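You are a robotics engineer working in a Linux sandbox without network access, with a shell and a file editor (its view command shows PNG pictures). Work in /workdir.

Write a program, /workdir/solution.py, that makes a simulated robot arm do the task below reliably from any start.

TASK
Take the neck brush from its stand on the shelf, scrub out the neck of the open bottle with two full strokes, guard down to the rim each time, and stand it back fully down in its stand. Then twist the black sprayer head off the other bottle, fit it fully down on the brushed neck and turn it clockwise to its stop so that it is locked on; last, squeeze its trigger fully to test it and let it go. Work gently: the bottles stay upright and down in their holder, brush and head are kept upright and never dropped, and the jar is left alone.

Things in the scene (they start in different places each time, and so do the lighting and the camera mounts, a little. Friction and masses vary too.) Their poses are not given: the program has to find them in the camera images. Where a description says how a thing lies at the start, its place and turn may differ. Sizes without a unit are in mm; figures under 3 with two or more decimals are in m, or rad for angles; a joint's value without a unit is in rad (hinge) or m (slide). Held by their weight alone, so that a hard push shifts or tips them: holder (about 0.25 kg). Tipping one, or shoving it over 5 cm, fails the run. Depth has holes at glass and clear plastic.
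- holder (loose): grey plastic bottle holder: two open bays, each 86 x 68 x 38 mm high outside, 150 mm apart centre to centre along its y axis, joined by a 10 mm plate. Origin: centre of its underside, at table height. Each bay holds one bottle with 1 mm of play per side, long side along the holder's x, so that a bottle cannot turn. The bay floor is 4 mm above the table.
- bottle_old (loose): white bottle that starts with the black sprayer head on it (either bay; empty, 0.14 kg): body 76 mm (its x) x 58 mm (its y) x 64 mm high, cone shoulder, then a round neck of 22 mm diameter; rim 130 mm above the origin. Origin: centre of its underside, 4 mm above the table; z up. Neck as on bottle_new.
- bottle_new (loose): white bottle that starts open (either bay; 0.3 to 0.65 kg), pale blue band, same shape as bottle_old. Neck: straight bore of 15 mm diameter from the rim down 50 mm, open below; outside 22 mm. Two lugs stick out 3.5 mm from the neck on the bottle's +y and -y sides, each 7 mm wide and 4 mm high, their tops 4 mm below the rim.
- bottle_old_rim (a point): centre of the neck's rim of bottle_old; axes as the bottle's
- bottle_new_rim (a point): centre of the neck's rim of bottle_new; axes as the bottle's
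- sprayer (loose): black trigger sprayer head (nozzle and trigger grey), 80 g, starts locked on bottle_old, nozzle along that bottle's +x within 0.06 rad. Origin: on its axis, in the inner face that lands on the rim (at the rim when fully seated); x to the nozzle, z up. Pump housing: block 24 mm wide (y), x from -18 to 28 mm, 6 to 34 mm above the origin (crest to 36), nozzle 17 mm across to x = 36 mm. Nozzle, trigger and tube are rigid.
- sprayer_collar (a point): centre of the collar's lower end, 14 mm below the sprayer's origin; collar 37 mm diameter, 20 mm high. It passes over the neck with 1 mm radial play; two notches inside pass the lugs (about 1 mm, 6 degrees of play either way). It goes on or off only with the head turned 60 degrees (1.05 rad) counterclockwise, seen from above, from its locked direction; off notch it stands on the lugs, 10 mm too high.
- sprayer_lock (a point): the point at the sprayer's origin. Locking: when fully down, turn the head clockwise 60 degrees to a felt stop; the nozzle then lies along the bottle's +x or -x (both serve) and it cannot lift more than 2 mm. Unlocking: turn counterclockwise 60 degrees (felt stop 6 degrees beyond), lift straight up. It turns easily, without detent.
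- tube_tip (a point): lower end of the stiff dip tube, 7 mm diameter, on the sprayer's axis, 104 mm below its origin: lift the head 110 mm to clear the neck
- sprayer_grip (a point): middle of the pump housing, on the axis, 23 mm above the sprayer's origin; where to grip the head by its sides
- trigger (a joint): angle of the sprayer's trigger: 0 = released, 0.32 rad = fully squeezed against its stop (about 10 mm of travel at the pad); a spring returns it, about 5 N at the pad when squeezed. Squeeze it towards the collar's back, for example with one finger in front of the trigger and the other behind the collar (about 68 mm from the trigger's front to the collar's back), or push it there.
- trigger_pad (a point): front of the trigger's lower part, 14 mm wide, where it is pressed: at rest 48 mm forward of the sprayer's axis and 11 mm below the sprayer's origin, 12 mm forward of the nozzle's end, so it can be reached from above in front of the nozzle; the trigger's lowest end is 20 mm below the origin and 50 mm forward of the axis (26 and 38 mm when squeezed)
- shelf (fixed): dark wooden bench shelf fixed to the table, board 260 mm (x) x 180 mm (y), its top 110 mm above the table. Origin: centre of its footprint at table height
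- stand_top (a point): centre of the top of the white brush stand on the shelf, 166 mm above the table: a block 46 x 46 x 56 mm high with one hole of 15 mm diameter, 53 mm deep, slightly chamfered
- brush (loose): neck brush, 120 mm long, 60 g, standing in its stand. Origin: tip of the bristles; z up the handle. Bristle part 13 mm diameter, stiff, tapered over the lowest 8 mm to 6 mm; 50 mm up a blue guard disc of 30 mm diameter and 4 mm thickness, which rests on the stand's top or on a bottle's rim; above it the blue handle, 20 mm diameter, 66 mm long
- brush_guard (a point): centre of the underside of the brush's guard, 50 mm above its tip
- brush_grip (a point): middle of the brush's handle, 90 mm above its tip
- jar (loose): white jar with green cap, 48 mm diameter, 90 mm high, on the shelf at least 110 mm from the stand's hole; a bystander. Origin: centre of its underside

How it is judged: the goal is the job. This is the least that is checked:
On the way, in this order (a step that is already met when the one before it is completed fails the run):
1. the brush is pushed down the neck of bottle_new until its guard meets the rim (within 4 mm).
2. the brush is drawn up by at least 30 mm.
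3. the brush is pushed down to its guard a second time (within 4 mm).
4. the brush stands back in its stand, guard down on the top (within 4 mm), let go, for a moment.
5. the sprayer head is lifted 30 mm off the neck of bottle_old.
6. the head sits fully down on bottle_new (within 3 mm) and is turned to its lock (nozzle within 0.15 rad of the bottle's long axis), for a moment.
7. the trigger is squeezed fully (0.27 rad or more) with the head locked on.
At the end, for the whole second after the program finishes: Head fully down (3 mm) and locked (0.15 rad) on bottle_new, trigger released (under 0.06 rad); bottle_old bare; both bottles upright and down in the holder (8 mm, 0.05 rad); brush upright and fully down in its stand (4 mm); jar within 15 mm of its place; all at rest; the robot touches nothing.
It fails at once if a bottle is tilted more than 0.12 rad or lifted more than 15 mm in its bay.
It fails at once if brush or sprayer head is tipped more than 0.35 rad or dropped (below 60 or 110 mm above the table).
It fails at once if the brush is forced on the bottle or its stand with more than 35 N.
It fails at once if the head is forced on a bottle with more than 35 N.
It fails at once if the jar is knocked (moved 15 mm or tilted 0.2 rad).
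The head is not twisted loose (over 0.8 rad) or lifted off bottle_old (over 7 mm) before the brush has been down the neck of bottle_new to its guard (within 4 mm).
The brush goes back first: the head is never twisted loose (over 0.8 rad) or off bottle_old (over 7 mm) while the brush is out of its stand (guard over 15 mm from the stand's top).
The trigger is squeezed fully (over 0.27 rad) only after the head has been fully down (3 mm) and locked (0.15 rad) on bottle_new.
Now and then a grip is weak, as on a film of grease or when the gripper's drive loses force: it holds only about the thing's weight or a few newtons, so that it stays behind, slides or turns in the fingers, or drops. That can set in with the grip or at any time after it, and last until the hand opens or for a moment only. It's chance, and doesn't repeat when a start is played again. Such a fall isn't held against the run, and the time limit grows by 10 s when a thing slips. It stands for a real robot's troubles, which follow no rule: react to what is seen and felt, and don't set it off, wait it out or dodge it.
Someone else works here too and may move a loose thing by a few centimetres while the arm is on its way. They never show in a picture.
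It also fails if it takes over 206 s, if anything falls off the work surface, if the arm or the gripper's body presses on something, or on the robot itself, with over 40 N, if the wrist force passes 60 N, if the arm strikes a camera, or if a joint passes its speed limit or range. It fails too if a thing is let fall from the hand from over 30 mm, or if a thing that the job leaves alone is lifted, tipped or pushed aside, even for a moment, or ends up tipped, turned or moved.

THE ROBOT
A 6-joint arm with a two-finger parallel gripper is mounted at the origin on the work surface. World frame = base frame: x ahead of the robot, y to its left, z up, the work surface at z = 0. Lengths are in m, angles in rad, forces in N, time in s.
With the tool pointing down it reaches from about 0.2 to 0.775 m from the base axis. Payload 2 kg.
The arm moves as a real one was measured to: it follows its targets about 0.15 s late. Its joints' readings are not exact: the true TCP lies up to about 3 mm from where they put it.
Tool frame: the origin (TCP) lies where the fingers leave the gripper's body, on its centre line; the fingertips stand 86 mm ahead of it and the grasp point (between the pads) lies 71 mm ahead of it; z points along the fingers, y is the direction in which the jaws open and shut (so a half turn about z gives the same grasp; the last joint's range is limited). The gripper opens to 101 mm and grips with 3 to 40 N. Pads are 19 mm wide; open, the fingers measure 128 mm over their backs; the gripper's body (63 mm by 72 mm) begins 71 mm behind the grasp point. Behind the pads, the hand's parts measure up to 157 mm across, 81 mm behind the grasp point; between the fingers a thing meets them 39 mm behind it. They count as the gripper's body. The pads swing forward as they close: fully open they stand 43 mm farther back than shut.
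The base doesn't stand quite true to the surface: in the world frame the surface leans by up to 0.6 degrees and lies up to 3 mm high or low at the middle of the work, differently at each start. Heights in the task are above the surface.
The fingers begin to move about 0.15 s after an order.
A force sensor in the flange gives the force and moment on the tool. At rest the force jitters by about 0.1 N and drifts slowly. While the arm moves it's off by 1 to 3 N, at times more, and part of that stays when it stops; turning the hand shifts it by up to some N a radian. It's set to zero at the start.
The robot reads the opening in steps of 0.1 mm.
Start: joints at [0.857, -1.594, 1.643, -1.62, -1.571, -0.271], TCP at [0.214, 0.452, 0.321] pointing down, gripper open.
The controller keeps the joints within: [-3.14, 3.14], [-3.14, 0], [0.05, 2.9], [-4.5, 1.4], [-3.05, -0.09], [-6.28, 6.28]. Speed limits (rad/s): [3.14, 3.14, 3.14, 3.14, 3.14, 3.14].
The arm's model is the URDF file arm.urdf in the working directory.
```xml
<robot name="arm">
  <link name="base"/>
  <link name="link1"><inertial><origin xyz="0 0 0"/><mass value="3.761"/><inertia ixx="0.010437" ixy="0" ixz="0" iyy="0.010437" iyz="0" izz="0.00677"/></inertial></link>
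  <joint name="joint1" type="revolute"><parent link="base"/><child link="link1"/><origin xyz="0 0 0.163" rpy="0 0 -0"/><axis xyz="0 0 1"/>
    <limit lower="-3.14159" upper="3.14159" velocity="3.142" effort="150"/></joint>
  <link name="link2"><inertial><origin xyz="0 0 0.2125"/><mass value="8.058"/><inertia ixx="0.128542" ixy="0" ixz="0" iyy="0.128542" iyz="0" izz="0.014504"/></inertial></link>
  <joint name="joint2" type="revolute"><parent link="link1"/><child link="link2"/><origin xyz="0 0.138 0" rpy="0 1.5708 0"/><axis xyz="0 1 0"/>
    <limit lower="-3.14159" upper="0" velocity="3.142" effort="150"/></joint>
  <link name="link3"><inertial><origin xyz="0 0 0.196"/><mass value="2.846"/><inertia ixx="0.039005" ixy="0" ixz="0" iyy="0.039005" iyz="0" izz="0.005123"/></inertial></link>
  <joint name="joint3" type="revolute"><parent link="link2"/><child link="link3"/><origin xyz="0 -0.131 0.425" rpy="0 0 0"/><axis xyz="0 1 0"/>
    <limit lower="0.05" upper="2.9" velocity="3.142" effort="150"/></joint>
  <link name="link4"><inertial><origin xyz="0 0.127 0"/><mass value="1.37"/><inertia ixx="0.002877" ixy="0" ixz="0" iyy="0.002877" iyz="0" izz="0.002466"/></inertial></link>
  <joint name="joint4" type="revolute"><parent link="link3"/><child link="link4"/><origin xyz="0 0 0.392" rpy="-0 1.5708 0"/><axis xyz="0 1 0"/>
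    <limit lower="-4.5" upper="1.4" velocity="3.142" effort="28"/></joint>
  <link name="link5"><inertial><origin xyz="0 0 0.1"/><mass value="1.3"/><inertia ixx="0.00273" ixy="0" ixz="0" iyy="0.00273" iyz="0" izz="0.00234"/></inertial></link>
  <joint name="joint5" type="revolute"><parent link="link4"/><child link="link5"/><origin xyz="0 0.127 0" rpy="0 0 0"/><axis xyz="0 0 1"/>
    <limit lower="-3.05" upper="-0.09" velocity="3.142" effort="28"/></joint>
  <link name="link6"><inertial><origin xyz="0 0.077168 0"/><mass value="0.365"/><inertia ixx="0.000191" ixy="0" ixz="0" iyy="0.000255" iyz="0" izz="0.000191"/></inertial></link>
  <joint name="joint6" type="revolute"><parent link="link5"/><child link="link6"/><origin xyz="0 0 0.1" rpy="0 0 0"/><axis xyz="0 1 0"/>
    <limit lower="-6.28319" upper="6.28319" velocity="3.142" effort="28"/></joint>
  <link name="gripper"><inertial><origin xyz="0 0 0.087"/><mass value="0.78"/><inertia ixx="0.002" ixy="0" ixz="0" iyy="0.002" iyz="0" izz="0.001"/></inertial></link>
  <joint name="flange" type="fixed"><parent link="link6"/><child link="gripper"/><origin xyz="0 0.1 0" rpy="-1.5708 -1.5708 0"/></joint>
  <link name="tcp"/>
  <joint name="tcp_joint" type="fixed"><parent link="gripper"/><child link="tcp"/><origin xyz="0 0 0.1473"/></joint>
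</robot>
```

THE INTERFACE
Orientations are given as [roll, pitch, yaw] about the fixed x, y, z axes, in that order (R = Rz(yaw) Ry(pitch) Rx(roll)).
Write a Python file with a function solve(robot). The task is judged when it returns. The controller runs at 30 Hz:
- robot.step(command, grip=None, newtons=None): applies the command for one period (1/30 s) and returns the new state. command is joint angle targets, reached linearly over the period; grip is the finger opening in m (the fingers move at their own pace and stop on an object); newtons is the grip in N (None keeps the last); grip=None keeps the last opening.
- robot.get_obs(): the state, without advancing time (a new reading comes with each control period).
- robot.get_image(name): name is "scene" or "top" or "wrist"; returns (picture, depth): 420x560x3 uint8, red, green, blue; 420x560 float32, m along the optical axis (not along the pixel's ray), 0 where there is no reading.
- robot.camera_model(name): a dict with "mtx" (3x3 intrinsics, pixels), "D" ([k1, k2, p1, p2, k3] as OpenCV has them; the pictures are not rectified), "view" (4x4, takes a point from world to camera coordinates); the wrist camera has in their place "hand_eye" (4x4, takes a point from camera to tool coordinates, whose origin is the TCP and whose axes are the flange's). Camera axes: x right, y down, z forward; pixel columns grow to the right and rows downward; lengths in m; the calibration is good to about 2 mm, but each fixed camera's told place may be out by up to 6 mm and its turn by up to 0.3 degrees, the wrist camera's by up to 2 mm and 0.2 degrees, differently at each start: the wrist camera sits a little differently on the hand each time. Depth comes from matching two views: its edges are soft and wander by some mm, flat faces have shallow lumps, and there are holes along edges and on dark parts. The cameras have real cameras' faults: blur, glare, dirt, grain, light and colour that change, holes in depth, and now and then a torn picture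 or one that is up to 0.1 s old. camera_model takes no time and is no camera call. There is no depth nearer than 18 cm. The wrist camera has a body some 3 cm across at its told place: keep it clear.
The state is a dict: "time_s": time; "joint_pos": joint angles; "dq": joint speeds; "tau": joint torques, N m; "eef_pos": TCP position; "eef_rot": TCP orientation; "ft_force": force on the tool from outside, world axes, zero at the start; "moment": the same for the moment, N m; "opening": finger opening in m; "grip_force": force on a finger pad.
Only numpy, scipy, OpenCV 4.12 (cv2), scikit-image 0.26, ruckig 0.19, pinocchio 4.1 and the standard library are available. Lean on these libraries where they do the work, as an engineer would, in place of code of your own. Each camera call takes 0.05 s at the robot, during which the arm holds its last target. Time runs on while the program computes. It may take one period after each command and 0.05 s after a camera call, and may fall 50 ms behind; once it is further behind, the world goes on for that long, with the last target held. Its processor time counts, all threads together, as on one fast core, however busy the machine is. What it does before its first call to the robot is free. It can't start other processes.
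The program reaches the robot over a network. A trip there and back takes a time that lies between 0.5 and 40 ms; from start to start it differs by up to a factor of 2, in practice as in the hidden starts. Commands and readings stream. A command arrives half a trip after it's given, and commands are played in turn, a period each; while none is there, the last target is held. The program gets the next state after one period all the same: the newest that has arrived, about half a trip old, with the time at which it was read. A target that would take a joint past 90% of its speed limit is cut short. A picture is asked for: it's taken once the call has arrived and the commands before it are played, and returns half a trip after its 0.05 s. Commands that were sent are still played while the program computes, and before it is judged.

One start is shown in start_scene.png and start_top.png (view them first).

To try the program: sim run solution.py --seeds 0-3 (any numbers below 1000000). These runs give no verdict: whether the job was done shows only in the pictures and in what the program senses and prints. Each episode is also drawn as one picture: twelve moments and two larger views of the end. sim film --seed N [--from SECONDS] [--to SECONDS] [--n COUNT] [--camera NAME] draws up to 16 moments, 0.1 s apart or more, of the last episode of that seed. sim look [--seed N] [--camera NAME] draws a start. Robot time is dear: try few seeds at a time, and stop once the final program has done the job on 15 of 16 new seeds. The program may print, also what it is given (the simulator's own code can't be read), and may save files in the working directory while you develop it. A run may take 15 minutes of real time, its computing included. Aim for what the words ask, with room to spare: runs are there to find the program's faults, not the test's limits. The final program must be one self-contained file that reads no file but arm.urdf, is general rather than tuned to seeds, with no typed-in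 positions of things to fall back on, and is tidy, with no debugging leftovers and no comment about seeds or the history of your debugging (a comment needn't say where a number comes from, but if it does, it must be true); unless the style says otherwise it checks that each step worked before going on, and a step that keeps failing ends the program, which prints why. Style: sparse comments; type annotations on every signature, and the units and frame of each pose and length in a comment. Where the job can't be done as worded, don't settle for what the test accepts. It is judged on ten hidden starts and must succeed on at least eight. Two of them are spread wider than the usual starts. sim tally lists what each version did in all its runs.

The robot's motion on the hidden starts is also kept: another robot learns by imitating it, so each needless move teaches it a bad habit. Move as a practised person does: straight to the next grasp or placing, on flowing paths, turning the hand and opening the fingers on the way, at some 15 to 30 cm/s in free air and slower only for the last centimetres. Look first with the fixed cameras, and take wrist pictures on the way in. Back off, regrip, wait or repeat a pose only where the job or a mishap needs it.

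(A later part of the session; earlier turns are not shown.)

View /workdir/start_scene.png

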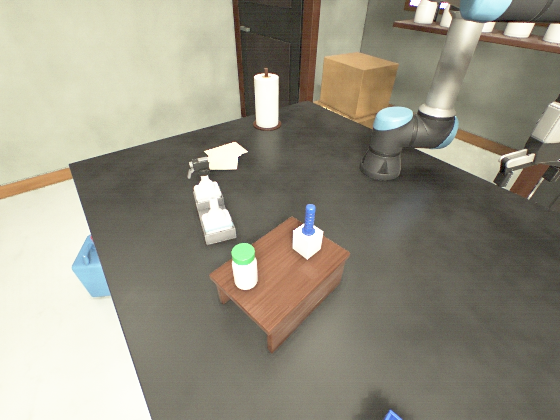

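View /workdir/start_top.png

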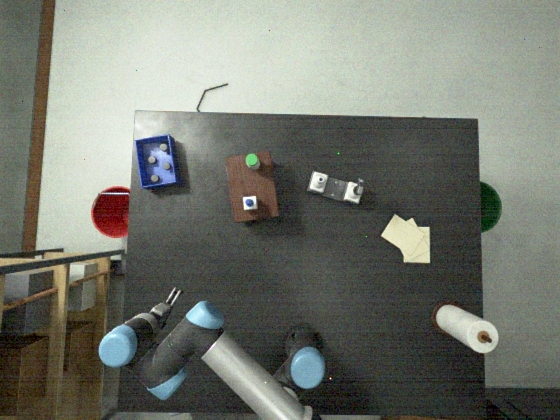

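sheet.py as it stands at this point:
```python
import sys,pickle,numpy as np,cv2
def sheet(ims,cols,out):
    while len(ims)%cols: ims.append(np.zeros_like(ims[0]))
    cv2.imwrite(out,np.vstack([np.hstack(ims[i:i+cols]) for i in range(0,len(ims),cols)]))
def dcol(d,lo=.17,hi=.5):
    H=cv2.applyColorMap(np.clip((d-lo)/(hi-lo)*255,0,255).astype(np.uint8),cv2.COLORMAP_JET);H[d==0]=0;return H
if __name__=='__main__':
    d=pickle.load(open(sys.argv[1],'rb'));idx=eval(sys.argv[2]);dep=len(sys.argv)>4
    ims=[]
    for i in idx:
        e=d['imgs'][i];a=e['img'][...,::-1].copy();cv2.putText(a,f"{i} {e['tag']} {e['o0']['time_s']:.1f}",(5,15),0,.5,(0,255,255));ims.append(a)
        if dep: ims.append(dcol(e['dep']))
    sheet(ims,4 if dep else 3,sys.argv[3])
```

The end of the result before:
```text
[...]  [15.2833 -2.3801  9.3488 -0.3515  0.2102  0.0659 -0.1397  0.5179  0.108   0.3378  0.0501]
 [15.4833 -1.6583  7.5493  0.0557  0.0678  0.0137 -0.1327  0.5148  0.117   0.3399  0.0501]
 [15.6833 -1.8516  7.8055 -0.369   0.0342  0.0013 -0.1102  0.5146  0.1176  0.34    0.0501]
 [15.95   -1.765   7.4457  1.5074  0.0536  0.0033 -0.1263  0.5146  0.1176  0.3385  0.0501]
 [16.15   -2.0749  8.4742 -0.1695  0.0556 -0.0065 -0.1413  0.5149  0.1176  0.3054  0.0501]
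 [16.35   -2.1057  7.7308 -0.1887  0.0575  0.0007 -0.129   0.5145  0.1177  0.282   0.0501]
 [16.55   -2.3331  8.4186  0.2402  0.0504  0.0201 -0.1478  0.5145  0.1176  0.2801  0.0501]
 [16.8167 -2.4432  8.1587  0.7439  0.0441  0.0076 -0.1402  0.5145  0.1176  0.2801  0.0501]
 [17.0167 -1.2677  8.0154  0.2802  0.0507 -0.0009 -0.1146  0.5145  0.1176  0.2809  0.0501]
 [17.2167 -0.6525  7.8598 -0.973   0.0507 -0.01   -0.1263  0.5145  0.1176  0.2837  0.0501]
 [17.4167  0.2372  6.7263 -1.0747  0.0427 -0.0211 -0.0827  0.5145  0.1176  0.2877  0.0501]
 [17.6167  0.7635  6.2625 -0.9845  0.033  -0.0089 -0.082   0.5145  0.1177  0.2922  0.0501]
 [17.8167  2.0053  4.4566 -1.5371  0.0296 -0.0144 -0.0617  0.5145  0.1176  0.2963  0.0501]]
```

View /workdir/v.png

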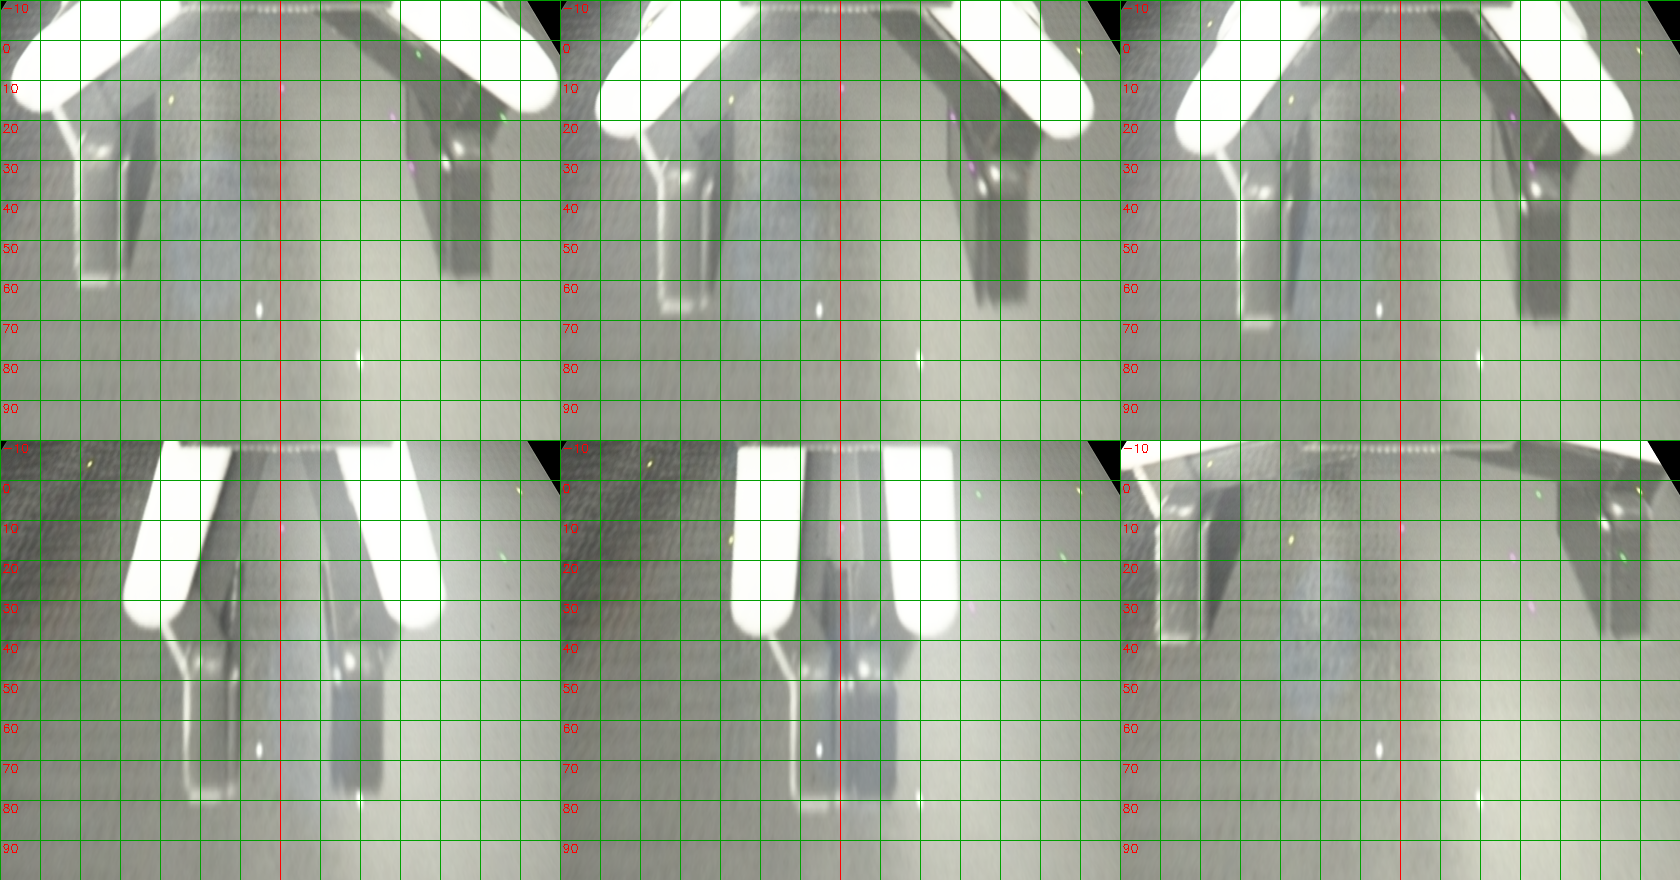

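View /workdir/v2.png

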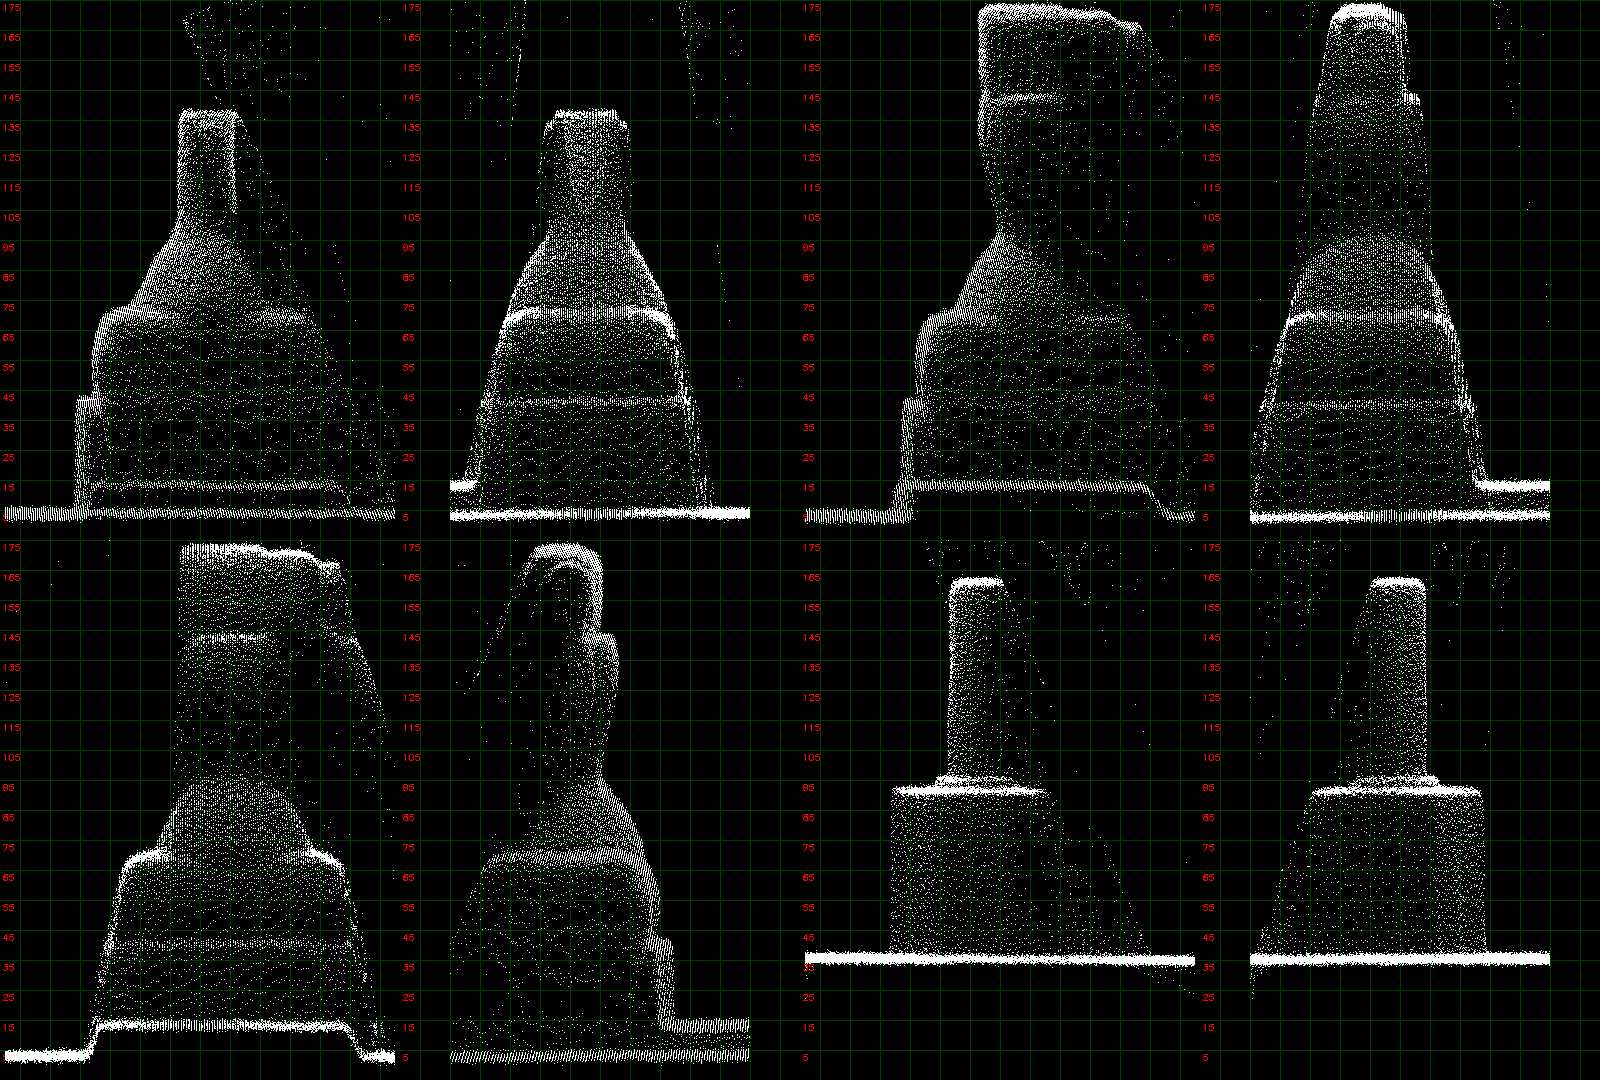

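```bash
cd /workdir; cat > g2.py <<'E'
import pickle,numpy as np,cv2,pinocchio as pin,glob
from sheet import sheet
from scipy.optimize import least_squares
np.set_printoptions(precision=2,suppress=True,linewidth=150)
def wc(e,m):
    dep=e['dep'];u,v=np.meshgrid(np.arange(560),np.arange(420));K=m['mtx']
    P=np.dstack([(u-K[0,2])/K[0,0]*dep,(v-K[1,2])/K[1,1]*dep,dep]);T=np.eye(4);T[:3,:3]=pin.rpy.rpyToMatrix(*e['o1']['eef_rot']);T[:3,3]=e['o1']['eef_pos'];T=T@m['hand_eye']
    return P@T[:3,:3].T+T[:3,3],T
ims=[];pl=[]
for f in ('ex1_7510','ex1_1757'):
    d=pickle.load(open(f'data/{f}.pkl','rb'));m=d['m']['wrist']
    for i in (12,13,14):
        e=d['imgs'][i];P,T=wc(e,m);P=P[e['dep']>.185];o=e['o1']
        P=P[np.hypot(*(P[:,:2]-o['eef_pos'][:2]).T)<.07]
        z0=np.median(P[P[:,2]<.012,2]) ; R=P[(abs(P[:,2]-z0-.134)<.0025)];c=np.median(R,0);R=R[np.hypot(*(R-c)[:,:2].T)<.016]
        s=least_squares(lambda c:np.hypot(*(R[:,:2]-c).T)-.00925,R[:,:2].mean(0),loss='soft_l1',f_scale=.001).x
        print(f,i,z0*1e3,s*1e3,np.percentile(R[:,2]-z0,[50,80])*1e3)
        g=np.arange(-20,20,.1)/1e3;X,Y=np.meshgrid(g,g);Q=np.dstack([X+s[0],Y+s[1],X*0+z0+.134]);Ti=np.linalg.inv(T);uv=(Q@Ti[:3,:3].T+Ti[:3,3])@m['mtx'].T;uv=(uv[...,:2]/uv[...,2:]).astype('f')
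        a=cv2.remap(e['img'][...,::-1],uv[...,0],uv[...,1],cv2.INTER_CUBIC);a=cv2.normalize(a,None,0,255,cv2.NORM_MINMAX);cv2.circle(a,(200,200),75,(0,0,255));cv2.circle(a,(200,200),110,(0,0,255));ims.append(a)
        if i==13:
            r=np.hypot(*(P[:,:2]-s).T);a=np.zeros((400,400,3),np.uint8);k=((P[:,:2]-s)@(T[:2,3]-s)/.08>r*.7)
            for gg in range(0,400,50):a[gg]=a[:,gg]=(0,80,0)
            rr=((.14-(P[k,2]-z0))*5000).astype(int);cc=(r[k]*5000).astype(int);kk=(rr>=0)&(rr<400);a[rr[kk],cc[kk]]=255;pl.append(a)
sheet(ims+pl,3,'v.png')
for f in sorted(glob.glob('data/s*.pkl')):
    d=pickle.load(open(f,'rb'))
    for im,dep in d['wrist']:
        h=cv2.morphologyEx((dep<.2).astype(np.uint8),cv2.MORPH_OPEN,np.ones((7,7)));n,l=cv2.connectedComponents(h);h=l==l[-1,280]
        top=[np.median(h[:,a:b].argmax(0)) for a,b in((118,140),(445,468),(220,360))]
        mid=[(np.flatnonzero(h[r,:290]).max()+290+np.flatnonzero(h[r,290:]).min())/2 for r in range(270,300)]
        print(top,np.mean(mid).round(2),end=' | ')
    print()
E
python3 g2.py
```

View /workdir/v.png

```text
ex1_7510 12 3.925524623454024 [ 565.61 -101.21] [132.73 133.42]
ex1_7510 13 3.9096039755557035 [ 565.26 -101.08] [132.7 133.5]
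ex1_7510 14 3.862061231059477 [ 565.57 -101.37] [132.97 133.63]
ex1_1757 12 2.8308303671028545 [574.1  -24.65] [132.12 132.42]
ex1_1757 13 2.9431137848587308 [574.24 -24.83] [131.9  132.28]
ex1_1757 14 2.782022798171302 [574.9  -25.49] [132.19 132.73]
[np.float64(260.0), np.float64(259.0), np.float64(353.0)] 293.6 | [np.float64(259.0), np.float64(260.0), np.float64(353.0)] 293.67 | 
[np.float64(256.0), np.float64(256.0), np.float64(349.0)] 291.73 | [np.float64(256.0), np.float64(257.0), np.float64(350.0)] 292.5 | 
[np.float64(258.0), np.float64(260.0), np.float64(352.0)] 292.58 | [np.float64(258.0), np.float64(259.0), np.float64(352.0)] 293.23 | 
[np.float64(259.0), np.float64(257.0), np.float64(352.0)] 289.1 | [np.float64(258.0), np.float64(257.0), np.float64(352.0)] 288.42 | 
[np.float64(253.0), np.float64(251.0), np.float64(343.0)] 291.85 | [np.float64(253.0), np.float64(251.0), np.float64(342.0)] 292.1 | 
[np.float64(249.0), np.float64(252.0), np.float64(341.0)] 293.38 | [np.float64(249.0), np.float64(252.0), np.float64(341.0)] 293.35 | 
[np.float64(257.0), np.float64(258.0), np.float64(351.0)] 293.93 | [np.float64(256.0), np.float64(256.0), np.float64(352.0)] 294.82 | 
[np.float64(256.0), np.float64(257.0), np.float64(348.0)] 291.03 | [np.float64(255.0), np.float64(256.0), np.float64(348.0)] 290.77 |
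```

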